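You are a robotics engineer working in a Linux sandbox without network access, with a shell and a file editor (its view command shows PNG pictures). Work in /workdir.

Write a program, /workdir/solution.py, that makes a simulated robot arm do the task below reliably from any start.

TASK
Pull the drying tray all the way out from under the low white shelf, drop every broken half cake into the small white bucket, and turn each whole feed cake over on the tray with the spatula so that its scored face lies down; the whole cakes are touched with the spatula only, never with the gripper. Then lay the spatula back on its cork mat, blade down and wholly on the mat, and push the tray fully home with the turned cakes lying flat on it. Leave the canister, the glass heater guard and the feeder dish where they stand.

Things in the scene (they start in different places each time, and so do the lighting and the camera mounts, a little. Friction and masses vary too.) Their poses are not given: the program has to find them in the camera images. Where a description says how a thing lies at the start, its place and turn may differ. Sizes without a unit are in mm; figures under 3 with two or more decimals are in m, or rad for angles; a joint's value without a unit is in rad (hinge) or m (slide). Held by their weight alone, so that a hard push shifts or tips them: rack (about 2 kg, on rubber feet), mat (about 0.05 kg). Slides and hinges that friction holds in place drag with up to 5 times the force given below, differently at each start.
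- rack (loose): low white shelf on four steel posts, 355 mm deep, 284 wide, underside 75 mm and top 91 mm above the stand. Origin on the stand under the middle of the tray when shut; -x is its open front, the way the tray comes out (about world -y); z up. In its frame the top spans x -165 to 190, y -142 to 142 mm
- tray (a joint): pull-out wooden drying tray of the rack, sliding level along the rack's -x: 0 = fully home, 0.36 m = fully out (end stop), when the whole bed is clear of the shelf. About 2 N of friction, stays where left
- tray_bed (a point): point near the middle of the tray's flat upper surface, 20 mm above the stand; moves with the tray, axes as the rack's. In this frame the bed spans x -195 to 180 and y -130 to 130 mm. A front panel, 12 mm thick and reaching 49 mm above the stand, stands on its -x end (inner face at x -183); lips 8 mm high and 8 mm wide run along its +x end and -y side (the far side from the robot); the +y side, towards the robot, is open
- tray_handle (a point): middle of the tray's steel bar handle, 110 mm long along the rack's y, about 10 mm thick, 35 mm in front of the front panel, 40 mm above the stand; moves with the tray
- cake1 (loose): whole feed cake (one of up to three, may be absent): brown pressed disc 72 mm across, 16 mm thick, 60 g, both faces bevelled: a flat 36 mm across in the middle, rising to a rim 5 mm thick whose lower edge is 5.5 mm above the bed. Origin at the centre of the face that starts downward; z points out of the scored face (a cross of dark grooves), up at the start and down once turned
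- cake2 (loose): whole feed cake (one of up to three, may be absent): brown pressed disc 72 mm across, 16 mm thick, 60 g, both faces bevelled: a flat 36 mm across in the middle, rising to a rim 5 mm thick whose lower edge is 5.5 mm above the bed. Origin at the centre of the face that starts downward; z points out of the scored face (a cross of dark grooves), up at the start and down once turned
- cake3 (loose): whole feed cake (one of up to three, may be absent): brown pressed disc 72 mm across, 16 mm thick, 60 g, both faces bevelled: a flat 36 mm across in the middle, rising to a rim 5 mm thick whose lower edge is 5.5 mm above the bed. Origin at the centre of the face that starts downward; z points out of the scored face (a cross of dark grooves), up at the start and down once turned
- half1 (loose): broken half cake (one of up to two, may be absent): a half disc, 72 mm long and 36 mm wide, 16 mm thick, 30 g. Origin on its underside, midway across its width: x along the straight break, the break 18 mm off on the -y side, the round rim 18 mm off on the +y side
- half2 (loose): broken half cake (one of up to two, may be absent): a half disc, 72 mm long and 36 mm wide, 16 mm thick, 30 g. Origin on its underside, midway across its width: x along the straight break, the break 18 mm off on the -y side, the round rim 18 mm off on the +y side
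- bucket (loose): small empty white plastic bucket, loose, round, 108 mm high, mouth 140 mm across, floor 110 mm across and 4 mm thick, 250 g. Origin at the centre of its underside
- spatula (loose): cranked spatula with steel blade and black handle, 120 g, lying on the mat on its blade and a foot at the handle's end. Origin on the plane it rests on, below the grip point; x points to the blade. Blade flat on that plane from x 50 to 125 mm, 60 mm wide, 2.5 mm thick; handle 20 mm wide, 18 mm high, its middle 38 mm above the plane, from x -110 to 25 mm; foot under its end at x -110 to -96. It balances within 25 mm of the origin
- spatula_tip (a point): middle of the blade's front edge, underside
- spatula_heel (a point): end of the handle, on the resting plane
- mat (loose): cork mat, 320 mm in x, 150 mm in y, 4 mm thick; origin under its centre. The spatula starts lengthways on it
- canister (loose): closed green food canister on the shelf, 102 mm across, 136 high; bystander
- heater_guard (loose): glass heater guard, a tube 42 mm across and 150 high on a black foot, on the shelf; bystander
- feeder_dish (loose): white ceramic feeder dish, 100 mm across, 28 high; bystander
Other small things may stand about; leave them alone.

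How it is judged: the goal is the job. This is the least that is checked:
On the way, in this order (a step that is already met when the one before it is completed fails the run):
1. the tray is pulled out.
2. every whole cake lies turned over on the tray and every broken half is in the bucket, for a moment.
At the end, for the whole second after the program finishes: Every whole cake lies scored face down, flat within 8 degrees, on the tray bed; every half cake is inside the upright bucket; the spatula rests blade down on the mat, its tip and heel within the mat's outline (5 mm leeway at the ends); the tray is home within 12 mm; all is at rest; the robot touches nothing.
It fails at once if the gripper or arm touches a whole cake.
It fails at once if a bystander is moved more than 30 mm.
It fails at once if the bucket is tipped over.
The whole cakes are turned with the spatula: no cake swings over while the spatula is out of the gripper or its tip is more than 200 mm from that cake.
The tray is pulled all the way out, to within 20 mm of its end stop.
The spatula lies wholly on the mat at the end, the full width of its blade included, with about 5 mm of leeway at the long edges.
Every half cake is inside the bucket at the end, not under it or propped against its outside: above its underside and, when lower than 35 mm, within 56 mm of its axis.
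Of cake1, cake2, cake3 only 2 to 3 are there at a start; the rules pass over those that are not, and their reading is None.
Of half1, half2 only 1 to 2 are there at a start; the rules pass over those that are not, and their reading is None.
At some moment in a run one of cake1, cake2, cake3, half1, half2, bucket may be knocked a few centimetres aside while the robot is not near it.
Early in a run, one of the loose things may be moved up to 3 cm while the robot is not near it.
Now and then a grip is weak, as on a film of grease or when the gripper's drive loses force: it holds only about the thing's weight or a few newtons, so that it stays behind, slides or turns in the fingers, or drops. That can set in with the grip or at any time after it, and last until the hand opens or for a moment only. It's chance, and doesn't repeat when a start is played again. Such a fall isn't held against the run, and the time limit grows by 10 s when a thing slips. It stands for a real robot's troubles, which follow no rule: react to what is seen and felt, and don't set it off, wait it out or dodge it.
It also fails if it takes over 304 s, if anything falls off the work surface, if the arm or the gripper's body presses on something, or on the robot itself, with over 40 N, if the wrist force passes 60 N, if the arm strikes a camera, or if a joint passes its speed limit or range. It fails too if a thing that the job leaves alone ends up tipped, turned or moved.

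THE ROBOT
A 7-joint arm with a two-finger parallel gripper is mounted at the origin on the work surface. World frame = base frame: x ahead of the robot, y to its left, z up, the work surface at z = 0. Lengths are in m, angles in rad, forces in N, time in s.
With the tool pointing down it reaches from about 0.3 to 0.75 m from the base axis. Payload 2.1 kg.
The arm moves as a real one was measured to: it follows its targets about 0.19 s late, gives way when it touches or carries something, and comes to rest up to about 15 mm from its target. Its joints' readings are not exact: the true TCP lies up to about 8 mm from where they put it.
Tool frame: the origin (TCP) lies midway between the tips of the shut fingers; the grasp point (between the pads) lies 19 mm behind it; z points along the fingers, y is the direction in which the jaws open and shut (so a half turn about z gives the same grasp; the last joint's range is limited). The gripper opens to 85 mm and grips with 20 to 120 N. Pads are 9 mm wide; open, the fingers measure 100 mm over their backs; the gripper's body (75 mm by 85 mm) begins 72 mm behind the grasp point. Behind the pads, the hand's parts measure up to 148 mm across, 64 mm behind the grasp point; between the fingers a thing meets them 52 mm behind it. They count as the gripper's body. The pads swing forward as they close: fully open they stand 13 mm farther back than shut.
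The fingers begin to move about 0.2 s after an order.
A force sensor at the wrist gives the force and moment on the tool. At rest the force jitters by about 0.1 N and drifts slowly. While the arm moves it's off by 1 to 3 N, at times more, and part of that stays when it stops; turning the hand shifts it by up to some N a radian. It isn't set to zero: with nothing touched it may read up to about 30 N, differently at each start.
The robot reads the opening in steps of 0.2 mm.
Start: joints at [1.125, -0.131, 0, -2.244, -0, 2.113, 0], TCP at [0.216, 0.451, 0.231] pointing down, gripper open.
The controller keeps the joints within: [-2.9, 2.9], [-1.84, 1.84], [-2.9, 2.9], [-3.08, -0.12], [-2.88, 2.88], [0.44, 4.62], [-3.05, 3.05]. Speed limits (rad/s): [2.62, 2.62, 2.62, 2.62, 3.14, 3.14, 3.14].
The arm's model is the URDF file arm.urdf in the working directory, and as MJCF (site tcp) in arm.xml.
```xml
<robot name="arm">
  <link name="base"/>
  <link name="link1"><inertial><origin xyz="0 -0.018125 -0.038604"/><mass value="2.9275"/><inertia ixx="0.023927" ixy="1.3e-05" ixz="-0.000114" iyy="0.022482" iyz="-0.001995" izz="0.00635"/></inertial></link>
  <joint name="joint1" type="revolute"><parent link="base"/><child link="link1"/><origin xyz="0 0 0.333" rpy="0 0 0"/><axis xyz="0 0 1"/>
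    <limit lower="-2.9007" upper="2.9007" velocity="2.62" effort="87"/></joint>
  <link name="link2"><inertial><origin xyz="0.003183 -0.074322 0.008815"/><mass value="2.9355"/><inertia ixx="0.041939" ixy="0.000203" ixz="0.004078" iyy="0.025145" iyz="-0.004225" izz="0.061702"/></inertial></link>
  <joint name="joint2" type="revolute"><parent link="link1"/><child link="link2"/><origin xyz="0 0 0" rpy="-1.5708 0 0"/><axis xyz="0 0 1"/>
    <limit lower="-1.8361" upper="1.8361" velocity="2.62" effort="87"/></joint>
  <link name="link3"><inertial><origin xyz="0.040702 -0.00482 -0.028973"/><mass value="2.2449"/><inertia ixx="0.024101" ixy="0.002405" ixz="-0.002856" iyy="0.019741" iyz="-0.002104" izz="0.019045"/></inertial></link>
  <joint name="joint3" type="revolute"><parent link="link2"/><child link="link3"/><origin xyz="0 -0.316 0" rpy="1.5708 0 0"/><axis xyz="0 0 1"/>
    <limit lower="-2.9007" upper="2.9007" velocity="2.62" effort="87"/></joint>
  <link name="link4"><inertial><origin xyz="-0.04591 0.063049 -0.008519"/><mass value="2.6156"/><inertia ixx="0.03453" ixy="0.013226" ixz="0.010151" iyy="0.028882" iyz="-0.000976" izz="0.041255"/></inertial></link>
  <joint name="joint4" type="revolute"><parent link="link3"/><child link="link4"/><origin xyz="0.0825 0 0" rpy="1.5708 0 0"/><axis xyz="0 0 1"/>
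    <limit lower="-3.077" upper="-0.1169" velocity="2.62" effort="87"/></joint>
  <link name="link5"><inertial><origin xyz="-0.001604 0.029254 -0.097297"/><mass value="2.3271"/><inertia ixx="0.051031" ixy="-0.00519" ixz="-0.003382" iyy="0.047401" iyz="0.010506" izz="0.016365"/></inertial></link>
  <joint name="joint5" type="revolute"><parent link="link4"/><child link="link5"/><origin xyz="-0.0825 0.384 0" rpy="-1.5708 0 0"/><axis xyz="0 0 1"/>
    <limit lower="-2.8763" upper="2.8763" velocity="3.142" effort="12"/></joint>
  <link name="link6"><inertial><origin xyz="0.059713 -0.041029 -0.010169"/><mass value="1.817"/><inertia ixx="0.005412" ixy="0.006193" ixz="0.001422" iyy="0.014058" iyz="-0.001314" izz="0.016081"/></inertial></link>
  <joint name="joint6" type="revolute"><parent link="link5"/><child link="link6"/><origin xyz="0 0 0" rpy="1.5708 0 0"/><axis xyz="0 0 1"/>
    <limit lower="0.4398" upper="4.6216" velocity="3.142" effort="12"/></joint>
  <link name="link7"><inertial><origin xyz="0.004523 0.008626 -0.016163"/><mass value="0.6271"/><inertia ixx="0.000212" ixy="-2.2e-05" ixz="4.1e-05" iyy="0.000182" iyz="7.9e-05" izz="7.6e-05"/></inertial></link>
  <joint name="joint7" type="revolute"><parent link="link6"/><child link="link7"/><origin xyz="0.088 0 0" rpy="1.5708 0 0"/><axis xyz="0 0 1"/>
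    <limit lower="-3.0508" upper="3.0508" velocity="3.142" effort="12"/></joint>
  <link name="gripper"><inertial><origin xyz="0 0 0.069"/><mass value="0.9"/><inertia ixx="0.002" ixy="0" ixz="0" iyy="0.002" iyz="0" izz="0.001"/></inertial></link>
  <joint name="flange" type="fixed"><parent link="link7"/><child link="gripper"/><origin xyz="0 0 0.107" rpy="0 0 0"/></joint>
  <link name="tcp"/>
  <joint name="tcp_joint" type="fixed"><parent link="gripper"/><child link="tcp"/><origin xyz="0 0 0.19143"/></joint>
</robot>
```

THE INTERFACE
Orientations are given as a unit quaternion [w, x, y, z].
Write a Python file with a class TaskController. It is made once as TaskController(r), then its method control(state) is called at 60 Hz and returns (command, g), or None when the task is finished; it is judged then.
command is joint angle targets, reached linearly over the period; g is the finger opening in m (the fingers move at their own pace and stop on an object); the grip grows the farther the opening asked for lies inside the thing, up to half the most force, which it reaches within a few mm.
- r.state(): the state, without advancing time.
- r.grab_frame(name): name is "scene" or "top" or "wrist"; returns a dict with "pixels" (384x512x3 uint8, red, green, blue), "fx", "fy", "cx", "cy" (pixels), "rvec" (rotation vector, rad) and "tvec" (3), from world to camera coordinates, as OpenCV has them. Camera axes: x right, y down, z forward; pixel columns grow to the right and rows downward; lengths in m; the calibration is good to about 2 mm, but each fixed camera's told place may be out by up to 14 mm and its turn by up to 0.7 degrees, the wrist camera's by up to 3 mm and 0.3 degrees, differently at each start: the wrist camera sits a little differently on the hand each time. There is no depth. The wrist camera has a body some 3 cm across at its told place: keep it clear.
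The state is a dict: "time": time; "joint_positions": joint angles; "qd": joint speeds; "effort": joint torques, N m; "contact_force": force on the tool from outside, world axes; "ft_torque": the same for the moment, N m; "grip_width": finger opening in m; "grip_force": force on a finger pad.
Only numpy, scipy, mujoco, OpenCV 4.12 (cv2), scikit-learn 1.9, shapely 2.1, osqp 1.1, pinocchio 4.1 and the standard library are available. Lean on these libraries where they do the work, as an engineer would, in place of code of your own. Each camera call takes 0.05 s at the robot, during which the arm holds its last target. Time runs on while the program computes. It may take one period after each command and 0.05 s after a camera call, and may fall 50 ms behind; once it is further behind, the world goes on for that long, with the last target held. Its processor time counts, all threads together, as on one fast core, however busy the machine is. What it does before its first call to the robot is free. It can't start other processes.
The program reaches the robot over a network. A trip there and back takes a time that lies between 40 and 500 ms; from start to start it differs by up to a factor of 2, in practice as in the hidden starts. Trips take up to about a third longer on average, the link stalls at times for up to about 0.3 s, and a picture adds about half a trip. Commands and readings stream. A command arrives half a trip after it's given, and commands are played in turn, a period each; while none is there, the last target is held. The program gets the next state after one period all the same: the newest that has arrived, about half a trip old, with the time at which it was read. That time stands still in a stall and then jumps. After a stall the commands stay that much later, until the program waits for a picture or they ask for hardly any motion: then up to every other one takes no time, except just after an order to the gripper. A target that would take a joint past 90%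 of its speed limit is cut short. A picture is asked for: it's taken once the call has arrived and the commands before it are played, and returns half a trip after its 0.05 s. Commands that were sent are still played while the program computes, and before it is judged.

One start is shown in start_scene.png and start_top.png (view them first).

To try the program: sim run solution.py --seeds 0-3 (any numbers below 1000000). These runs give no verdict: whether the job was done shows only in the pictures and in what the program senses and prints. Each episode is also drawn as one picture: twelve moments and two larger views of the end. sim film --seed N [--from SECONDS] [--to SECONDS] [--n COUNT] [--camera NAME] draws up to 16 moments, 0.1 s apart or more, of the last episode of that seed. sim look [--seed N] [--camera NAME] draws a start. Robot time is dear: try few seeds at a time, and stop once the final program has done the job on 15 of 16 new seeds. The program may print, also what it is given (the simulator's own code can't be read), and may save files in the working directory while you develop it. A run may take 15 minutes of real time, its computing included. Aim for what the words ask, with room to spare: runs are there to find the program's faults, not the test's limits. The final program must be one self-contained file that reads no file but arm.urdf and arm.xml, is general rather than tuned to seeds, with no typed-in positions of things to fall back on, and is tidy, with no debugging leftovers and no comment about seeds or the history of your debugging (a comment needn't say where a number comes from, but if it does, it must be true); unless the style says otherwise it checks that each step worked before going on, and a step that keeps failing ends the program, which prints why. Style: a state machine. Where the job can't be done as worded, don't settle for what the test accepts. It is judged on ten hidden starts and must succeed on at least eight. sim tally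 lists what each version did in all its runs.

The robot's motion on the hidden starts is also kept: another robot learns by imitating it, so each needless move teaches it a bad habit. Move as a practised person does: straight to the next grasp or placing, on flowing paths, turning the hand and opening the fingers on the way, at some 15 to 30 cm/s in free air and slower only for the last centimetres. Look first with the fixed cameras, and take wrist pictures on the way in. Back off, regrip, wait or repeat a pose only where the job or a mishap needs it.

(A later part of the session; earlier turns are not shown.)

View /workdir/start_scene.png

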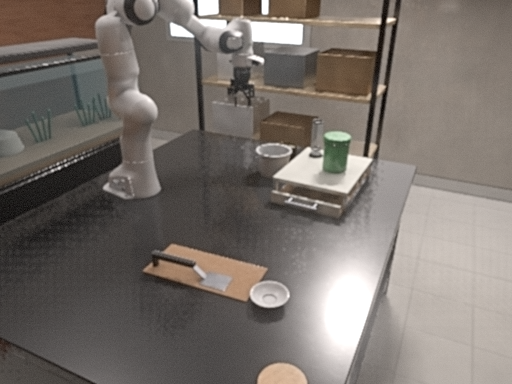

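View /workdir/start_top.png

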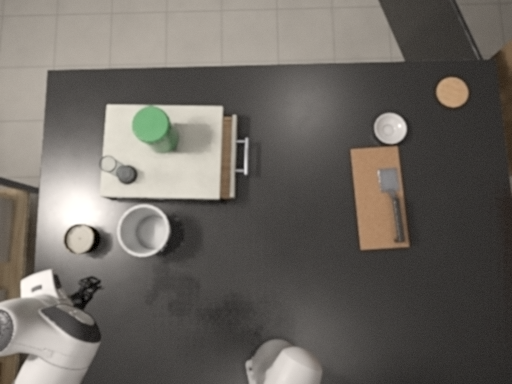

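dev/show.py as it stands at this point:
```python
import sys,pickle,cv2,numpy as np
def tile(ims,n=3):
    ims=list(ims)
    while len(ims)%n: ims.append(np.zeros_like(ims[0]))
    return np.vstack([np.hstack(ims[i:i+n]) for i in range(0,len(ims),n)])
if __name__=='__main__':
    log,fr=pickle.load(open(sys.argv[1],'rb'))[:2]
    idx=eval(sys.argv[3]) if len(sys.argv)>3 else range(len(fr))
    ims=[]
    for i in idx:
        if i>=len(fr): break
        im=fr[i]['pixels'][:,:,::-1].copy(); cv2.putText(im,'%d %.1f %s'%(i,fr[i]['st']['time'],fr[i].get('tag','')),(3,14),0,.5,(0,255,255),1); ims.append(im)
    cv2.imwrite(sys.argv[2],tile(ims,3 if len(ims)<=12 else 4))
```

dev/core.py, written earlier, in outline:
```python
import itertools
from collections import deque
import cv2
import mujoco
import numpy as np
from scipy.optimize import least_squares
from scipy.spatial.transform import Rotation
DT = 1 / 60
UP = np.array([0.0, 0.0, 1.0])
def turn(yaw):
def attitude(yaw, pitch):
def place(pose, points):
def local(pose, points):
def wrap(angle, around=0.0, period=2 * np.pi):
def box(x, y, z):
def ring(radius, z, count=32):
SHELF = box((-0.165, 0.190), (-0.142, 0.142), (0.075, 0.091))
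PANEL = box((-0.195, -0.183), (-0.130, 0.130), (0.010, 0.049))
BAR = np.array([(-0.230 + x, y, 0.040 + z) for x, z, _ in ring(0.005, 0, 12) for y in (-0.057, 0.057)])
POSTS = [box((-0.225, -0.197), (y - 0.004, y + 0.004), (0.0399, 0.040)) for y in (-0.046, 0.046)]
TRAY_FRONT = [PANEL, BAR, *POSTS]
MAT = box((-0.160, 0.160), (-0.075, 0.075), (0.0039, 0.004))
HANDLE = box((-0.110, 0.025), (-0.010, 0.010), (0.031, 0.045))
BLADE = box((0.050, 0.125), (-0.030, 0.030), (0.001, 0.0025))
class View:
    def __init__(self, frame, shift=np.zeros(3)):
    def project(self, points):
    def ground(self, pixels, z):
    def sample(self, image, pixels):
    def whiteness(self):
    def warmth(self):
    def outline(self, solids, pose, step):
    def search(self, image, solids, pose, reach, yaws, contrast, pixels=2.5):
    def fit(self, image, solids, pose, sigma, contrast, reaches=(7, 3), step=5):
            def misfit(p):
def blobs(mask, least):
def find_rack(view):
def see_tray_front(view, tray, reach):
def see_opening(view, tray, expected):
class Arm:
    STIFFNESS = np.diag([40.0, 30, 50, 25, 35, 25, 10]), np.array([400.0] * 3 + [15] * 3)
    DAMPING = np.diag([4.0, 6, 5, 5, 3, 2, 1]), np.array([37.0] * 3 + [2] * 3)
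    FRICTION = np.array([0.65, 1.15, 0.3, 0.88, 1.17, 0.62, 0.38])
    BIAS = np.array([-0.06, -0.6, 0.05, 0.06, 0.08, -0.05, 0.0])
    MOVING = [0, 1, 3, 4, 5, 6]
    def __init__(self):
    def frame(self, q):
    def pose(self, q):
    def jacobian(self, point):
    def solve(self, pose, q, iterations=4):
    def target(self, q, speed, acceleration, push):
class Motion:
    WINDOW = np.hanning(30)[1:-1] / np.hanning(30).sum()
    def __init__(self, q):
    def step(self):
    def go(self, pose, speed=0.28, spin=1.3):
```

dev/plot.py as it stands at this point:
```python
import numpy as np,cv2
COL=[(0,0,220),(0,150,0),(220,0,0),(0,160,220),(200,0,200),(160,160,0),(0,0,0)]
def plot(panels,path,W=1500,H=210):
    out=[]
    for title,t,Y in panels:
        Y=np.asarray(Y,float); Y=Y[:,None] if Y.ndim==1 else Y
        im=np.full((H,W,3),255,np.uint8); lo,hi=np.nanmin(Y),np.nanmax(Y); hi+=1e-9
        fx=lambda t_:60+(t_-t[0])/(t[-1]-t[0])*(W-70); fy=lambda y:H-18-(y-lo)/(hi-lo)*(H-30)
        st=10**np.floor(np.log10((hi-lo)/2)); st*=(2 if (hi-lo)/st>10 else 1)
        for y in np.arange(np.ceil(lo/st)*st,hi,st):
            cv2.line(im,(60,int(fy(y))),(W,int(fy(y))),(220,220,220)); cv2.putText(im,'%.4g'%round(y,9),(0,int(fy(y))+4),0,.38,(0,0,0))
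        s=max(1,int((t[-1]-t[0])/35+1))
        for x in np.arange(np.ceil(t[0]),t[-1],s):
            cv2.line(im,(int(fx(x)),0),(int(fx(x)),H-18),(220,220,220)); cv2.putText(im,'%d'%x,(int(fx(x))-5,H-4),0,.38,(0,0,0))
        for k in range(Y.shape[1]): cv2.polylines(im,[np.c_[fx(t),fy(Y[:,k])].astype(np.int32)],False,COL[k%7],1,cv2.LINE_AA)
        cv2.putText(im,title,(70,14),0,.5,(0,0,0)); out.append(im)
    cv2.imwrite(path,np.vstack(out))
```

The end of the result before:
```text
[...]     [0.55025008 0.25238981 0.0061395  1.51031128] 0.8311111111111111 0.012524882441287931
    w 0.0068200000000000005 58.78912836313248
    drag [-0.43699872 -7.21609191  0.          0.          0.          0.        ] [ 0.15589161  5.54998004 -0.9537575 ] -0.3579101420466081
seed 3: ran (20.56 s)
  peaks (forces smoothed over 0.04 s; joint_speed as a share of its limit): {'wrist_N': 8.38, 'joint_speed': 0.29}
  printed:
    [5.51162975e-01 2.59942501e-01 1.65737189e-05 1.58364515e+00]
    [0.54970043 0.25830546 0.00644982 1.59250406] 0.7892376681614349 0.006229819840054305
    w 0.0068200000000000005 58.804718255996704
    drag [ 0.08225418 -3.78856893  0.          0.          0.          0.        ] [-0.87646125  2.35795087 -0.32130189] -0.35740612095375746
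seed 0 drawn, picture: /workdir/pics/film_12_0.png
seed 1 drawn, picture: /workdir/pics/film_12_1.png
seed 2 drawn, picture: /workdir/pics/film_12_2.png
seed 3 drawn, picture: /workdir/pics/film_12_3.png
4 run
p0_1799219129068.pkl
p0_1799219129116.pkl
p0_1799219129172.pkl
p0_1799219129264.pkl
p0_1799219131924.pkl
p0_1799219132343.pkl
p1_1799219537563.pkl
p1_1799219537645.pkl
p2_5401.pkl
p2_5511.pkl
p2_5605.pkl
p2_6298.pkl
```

```bash
cd /workdir; python - <<'E'
import sys,glob,pickle,cv2,numpy as np; sys.path.insert(0,'dev')
from show import tile
ims=[]
for f in sorted(glob.glob('data/p2_*')):
    fr=pickle.load(open(f,'rb'))[1]
    ims+=[fr[i]['pixels'][:,:,::-1] for i in (1,3,5,6)]
cv2.imwrite('pics/m.png',tile(ims,4))
E
cat > dev/trk.py <<'E'
import sys; sys.path.insert(0,'dev')
import pickle
from core import *; from plot import plot
log=pickle.load(open(sys.argv[1],'rb'))[0]; A=Arm()
if len(sys.argv)>2: log=[l for l in log if float(sys.argv[2])<l[0]['time']<float(sys.argv[3])]
t=np.array([l[0]['time'] for l in log]); P=np.array([A.pose(l[0]['joint_positions']) for l in log]); D=np.array([A.pose(l[3]) for l in log])
F=np.array([l[0]['contact_force'] for l in log]); T=np.array([l[0]['ft_torque'] for l in log])
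P[:,3]=wrap(P[:,3],D[:,3])
E=[]
for i in range(len(t)):
    w=D[max(0,i-40):max(1,i-3)]; w=np.vstack([w,(w[1:]+w[:-1])/2,(3*w[1:]+w[:-1])/4,(w[1:]+3*w[:-1])/4]); e=P[i]-w; E.append(e[np.linalg.norm(e*[1,1,1,.1,.1],axis=1).argmin()])
E=np.array(E)
plot([('pos',t,np.c_[P[:,:3],D[:,:3]]),('cross err mm',t,E[:,:3]*1e3),('ang err',t,E[:,3:]),('F',t,F-F[0]),('T',t,T-T[0]),('grip w mm, N',t,np.array([[l[0]['grip_width']*1e3,l[0]['grip_force']] for l in log]))],'pics/m2.png')
E
python dev/trk.py data/p2_5605.pkl
```

View /workdir/pics/m.png

View /workdir/pics/m2.png

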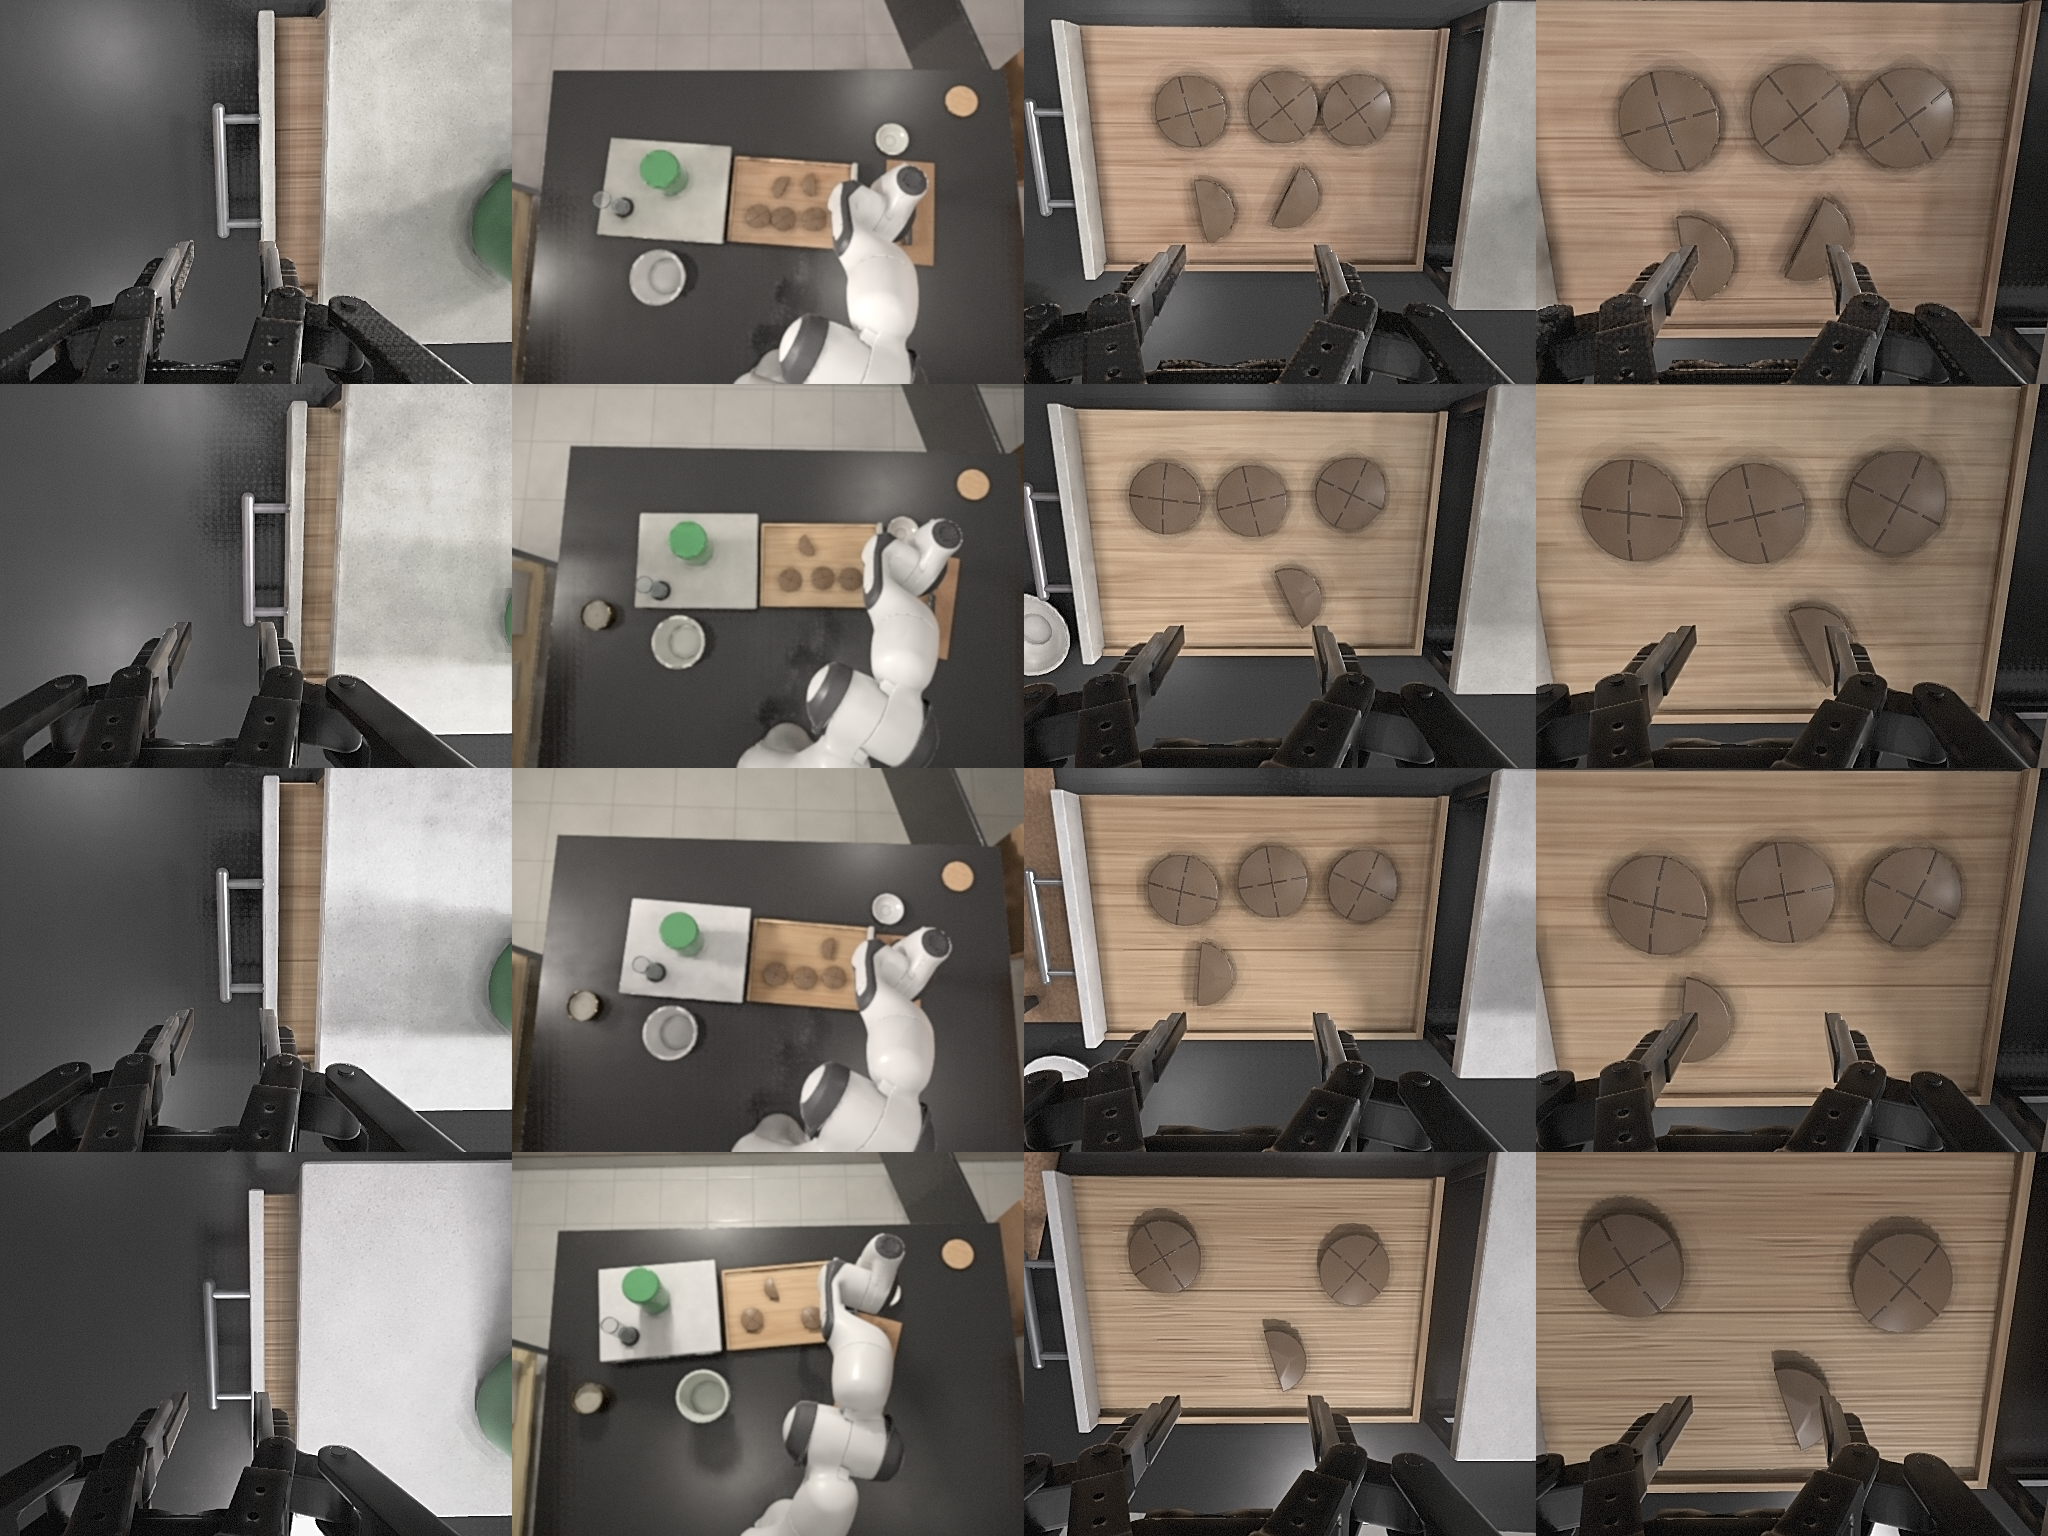

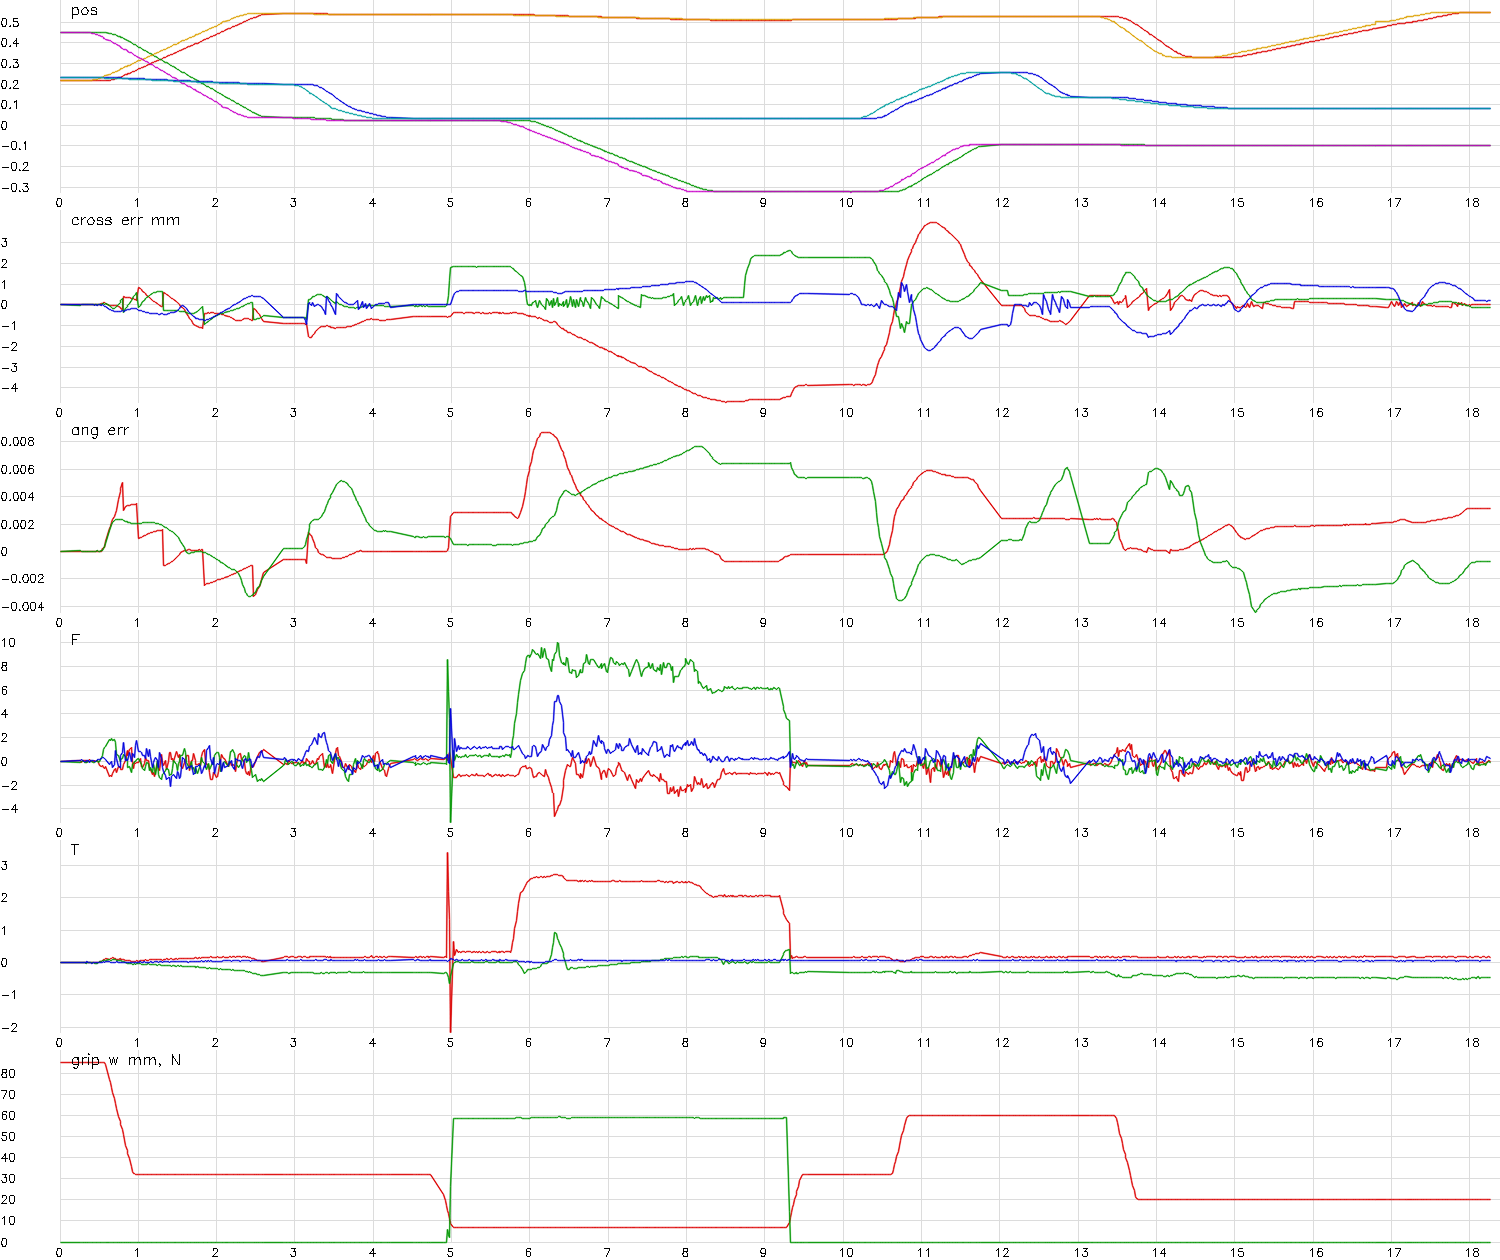

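```bash
cd /workdir; cat > dev/flipsim.py <<'E'
import numpy as np, mujoco, itertools, sys
from multiprocessing import Pool
def model(mb,ms,n):
    a=np.linspace(0,2*np.pi,n,endpoint=False)
    V=np.vstack([np.c_[r*np.cos(a),r*np.sin(a),np.full(n,z)] for r,z in ((.018,0),(.036,.0055),(.036,.0105),(.018,.016))])
    return mujoco.MjModel.from_xml_string(f'''<mujoco><option timestep="0.002" cone="elliptic" impratio="10" integrator="implicitfast"/>
<default><geom solref="0.006 1" solimp="0.95 0.99 0.001"/></default><asset><mesh name="c" vertex="{' '.join(map(str,V.ravel()))}"/></asset><worldbody>
<geom type="box" size=".13 .18 .005" pos="0 0 -.005" friction="{mb}"/><geom type="box" size=".004 .18 .004" pos=".126 0 .004" friction="{mb}"/>
<body pos="-.045 0 0"><freejoint/><geom type="mesh" mesh="c" mass=".06" friction="0.01"/></body>
<body name="m" mocap="true"/><body name="b"><freejoint/><inertial pos="0 0 0" mass="2" diaginertia=".1 .1 .1"/><geom type="box" size=".0375 .03 .00125" pos="-.0375 0 .00125" friction="{ms}"/></body>
</worldbody><equality><weld body1="m" body2="b" solref="0.02 1"/></equality></mujoco>''')
W=np.hanning(30)[1:-1]; W/=W.sum()
def run(mb,ms,way,seed,trace=False):
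    rg=np.random.default_rng(seed); m=model(mb,ms,rg.choice([12,16,24])); d=mujoco.MjData(m)
    y=rg.uniform(0,6.3); d.qpos[3:7]=[np.cos(y/2),0,0,np.sin(y/2)]
    off=np.array([-.045+rg.uniform(-.004,.004),rg.uniform(-.006,.006),0]); dz=rg.uniform(-.002,.002); yaw=rg.uniform(-.03,.03); roll=rg.uniform(-.015,.015)
    P=[np.array(way[0][:3])]
    for w in way[1:]:
        a=P[-1]; b=np.array(w[:3]); n=int(np.linalg.norm((b-a)[:2])/w[3]*60)+1
        P+=[a+(b-a)*i/n for i in range(1,n+1)]
    P=np.array([P[0]]*28+P+[P[-1]]*100); P=np.array([np.convolve(P[:,k],W,'valid') for k in range(3)]).T
    t=0; far=0
    for i,(x,z,p) in enumerate(P):
        q=np.zeros(4); mujoco.mju_euler2Quat(q,np.array([yaw,p,roll]),'zyx')
        d.mocap_pos[0]=off+[x,0,max(z+dz,abs(roll)*.03+.0002)]; d.mocap_quat[0]=q
        if i==0: d.qpos[7:10]=d.mocap_pos[0]; d.qpos[10:14]=q
        t+=1/60
        while d.time<t: mujoco.mj_step(m,d)
        if trace and i%6==0: print(round(t,2),d.qpos[[7,9]].round(3),d.qpos[:3].round(3),round(np.degrees(np.arccos(np.clip(d.xmat[1,8],-1,1)))))
    c=d.xipos[1]
    return d.xmat[1,8]<-.99, c[0],c[1],d.xmat[1,8]>.99
def direct(ins=.018,R=.06,gain=.0,v=.08,p0=.2,p1=.2,top=80):
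    x0=-.036+ins; w=[(-.05,-.003,p0),(x0,-.003,p0,.04)]
    for a in np.radians(np.linspace(10,top,8)): w.append((x0+R*(1-np.cos(a))+gain*a/1.57,R*np.sin(a),p0+(p1-p0)*a/1.57,v))
    w.append((w[-1][0]+.04,w[-1][1]+.004,p1,v*1.3)); return w
def table(way,N=8):
    mbs=(.25,.35,.5,.8,1.); mss=(.15,.25,.35,.5,.8,1.)
    with Pool(4) as p: r=np.array(p.starmap(run,[(a,b,way,s) for a in mbs for b in mss for s in range(N)])).reshape(5,6,N,4)
    for i,a in enumerate(mbs): print(a,' '.join('%d/%d(%3d,%2d)'%(r[i,j,:,0].sum(),(r[i,j,:,0]+r[i,j,:,3]==0).sum(),r[i,j,:,1].max()*1e3,abs(r[i,j,:,2]).max()*1e3) for j in range(6)))
if __name__=='__main__':
    for k in sys.argv[1:]: print(k); table(eval(k))
E
time python dev/flipsim.py "direct()" "direct(R=.05)" "direct(R=.05,gain=.015)" "direct(R=.05,gain=.015,v=.15)" "direct(ins=.028,R=.045,gain=.015,v=.12)"
```

```bash
cd /workdir; python - <<'E'
import sys,glob,pickle,cv2,numpy as np; sys.path.insert(0,'dev')
from show import tile
ims=[]
for f in sorted(glob.glob('data/p2_*')):
    fr=pickle.load(open(f,'rb'))[1]
    im=fr[5]['pixels'].astype('f4'); L=np.log(cv2.GaussianBlur(im,(0,0),1)+5); r,g,b=L.transpose(2,0,1)
    n=lambda a,lo,hi:cv2.cvtColor(np.clip((a-lo)/(hi-lo)*255,0,255).astype('u1'),cv2.COLOR_GRAY2BGR)
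    ims+=[n(r-g,0.05,.3),n(g-b,0.05,.35),n(r-2*g+b,-.12,.12),n(g,4.2,5.3)]
cv2.imwrite('pics/m.png',tile(ims,4))
E
```

View /workdir/pics/m.png

```text
direct()
0.25 0/0(-12, 1) 0/0(-13, 1) 0/0(-12, 1) 0/0( -8, 1) 8/0( 61, 5) 8/0( 59, 8)
0.35 0/0(-14, 1) 0/0(-14, 1) 4/0( 64, 1) 8/0( 50, 7) 8/0( 51, 7) 8/0( 51, 7)
0.5 8/0( 52, 5) 8/0( 43, 4) 8/0( 42, 7) 8/0( 46, 7) 8/0( 47, 7) 8/0( 47, 7)
0.8 8/0( 34, 4) 8/0( 34, 5) 8/0( 34, 6) 8/0( 38, 7) 8/0( 44, 8) 8/0( 46, 8)
1.0 8/0( 34, 4) 8/0( 34, 5) 8/0( 34, 6) 8/0( 34, 7) 8/0( 40, 7) 8/0( 43, 7)
direct(R=.05)
0.25 0/0(-11, 1) 0/0(-12, 1) 0/0(-11, 1) 0/0( -5, 1) 0/0( 42, 2) 0/0( 47, 2)
0.35 0/0(-13, 1) 0/0(-12, 1) 0/0( 10, 1) 1/1( 65, 2) 0/1( 40, 2) 0/1( 40, 2)
0.5 8/0( 49, 3) 8/0( 49, 4) 8/0( 47, 4) 8/0( 54, 3) 8/0( 61, 3) 8/0( 64, 2)
0.8 8/0( 34, 3) 8/0( 34, 5) 8/0( 34, 5) 8/0( 38, 6) 8/0( 46, 6) 8/0( 48, 6)
1.0 8/0( 34, 3) 8/0( 34, 5) 8/0( 34, 6) 8/0( 35, 6) 8/0( 40, 6) 8/0( 44, 6)
direct(R=.05,gain=.015)
0.25 0/0( -7, 1) 0/0( -7, 1) 0/0( -6, 1) 0/0(  2, 1) 0/0( 53, 2) 0/0( 57, 2)
0.35 0/0( -8, 1) 0/0( -7, 1) 0/0( 15, 1) 0/0( 44, 2) 0/0( 45, 2) 0/0( 50, 2)
0.5 8/0( 61, 2) 8/0( 61, 2) 8/0( 59, 3) 8/0( 66, 2) 8/0( 75, 2) 7/1( 83, 2)
0.8 8/0( 36, 3) 8/0( 37, 3) 8/0( 37, 4) 8/0( 41, 2) 8/0( 52, 4) 8/0( 55, 4)
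1.0 8/0( 34, 3) 8/0( 34, 3) 8/0( 35, 3) 8/0( 36, 5) 8/0( 45, 4) 8/0( 48, 4)
direct(R=.05,gain=.015,v=.15)
0.25 0/0(  2, 1) 0/0(  2, 1) 0/0(  6, 1) 0/0( 16, 2) 0/0( 60, 2) 0/0( 63, 2)
0.35 0/0(  1, 1) 0/0(  6, 1) 0/1( 45, 2) 0/1( 57, 2) 0/1( 56, 2) 0/0( 59, 2)
0.5 8/0( 61, 2) 8/0( 59, 1) 8/0( 60, 2) 8/0( 68, 2) 8/0( 77, 2) 8/0( 84, 2)
0.8 8/0( 37, 3) 8/0( 37, 2) 8/0( 38, 3) 8/0( 41, 2) 8/0( 52, 3) 8/0( 57, 3)
1.0 8/0( 34, 3) 8/0( 35, 3) 8/0( 35, 2) 8/0( 37, 4) 8/0( 46, 3) 8/0( 50, 4)
direct(ins=.028,R=.045,gain=.015,v=.12)
0.25 0/0(  7, 2) 0/0(  9, 1) 0/0( 13, 2) 0/0( 26, 2) 0/0( 68, 2) 0/0( 70, 2)
0.35 0/0(  7, 1) 0/0( 12, 1) 0/0( 48, 2) 0/0( 59, 2) 0/0( 65, 2) 0/0( 67, 2)
0.5 8/0( 88, 4) 8/0( 79, 2) 8/0( 81, 2) 6/2( 90, 3) 2/6( 85, 3) 0/4( 62, 3)
0.8 8/0( 40, 2) 8/0( 38, 2) 8/0( 39, 2) 8/0( 43, 3) 8/0( 65, 3) 8/0( 70, 3)
1.0 8/0( 37, 3) 8/0( 37, 2) 8/0( 37, 4) 8/0( 38, 2) 8/0( 52, 3) 8/0( 61, 3)

real	0m9.418s
user	0m36.415s
sys	0m0.352s
```

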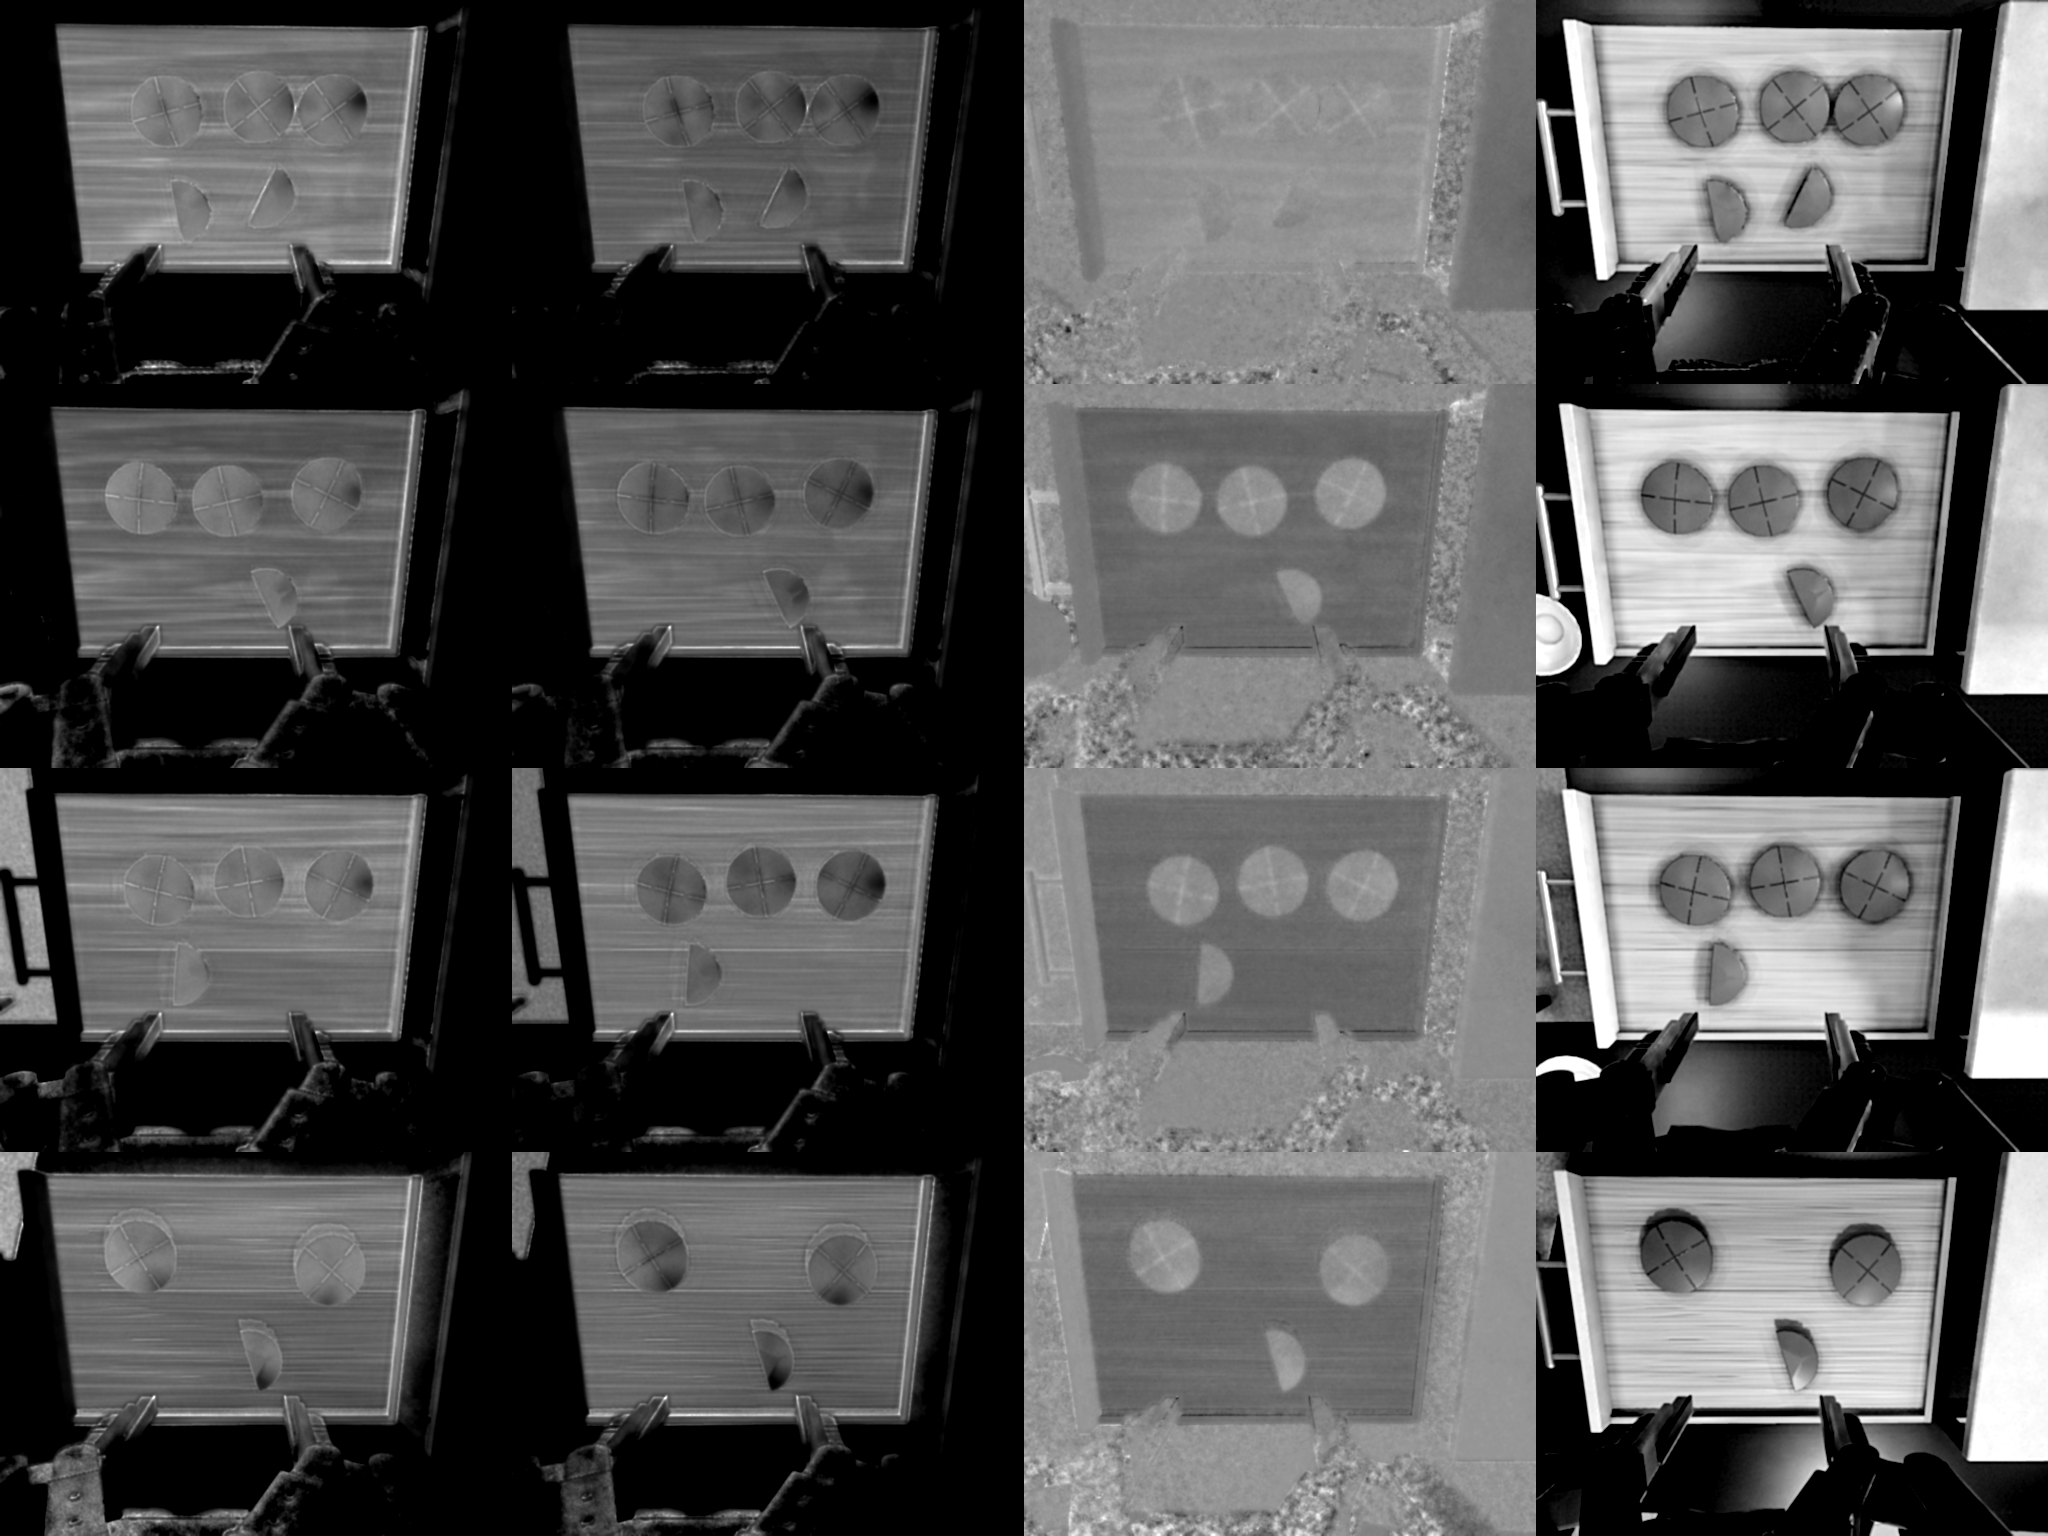

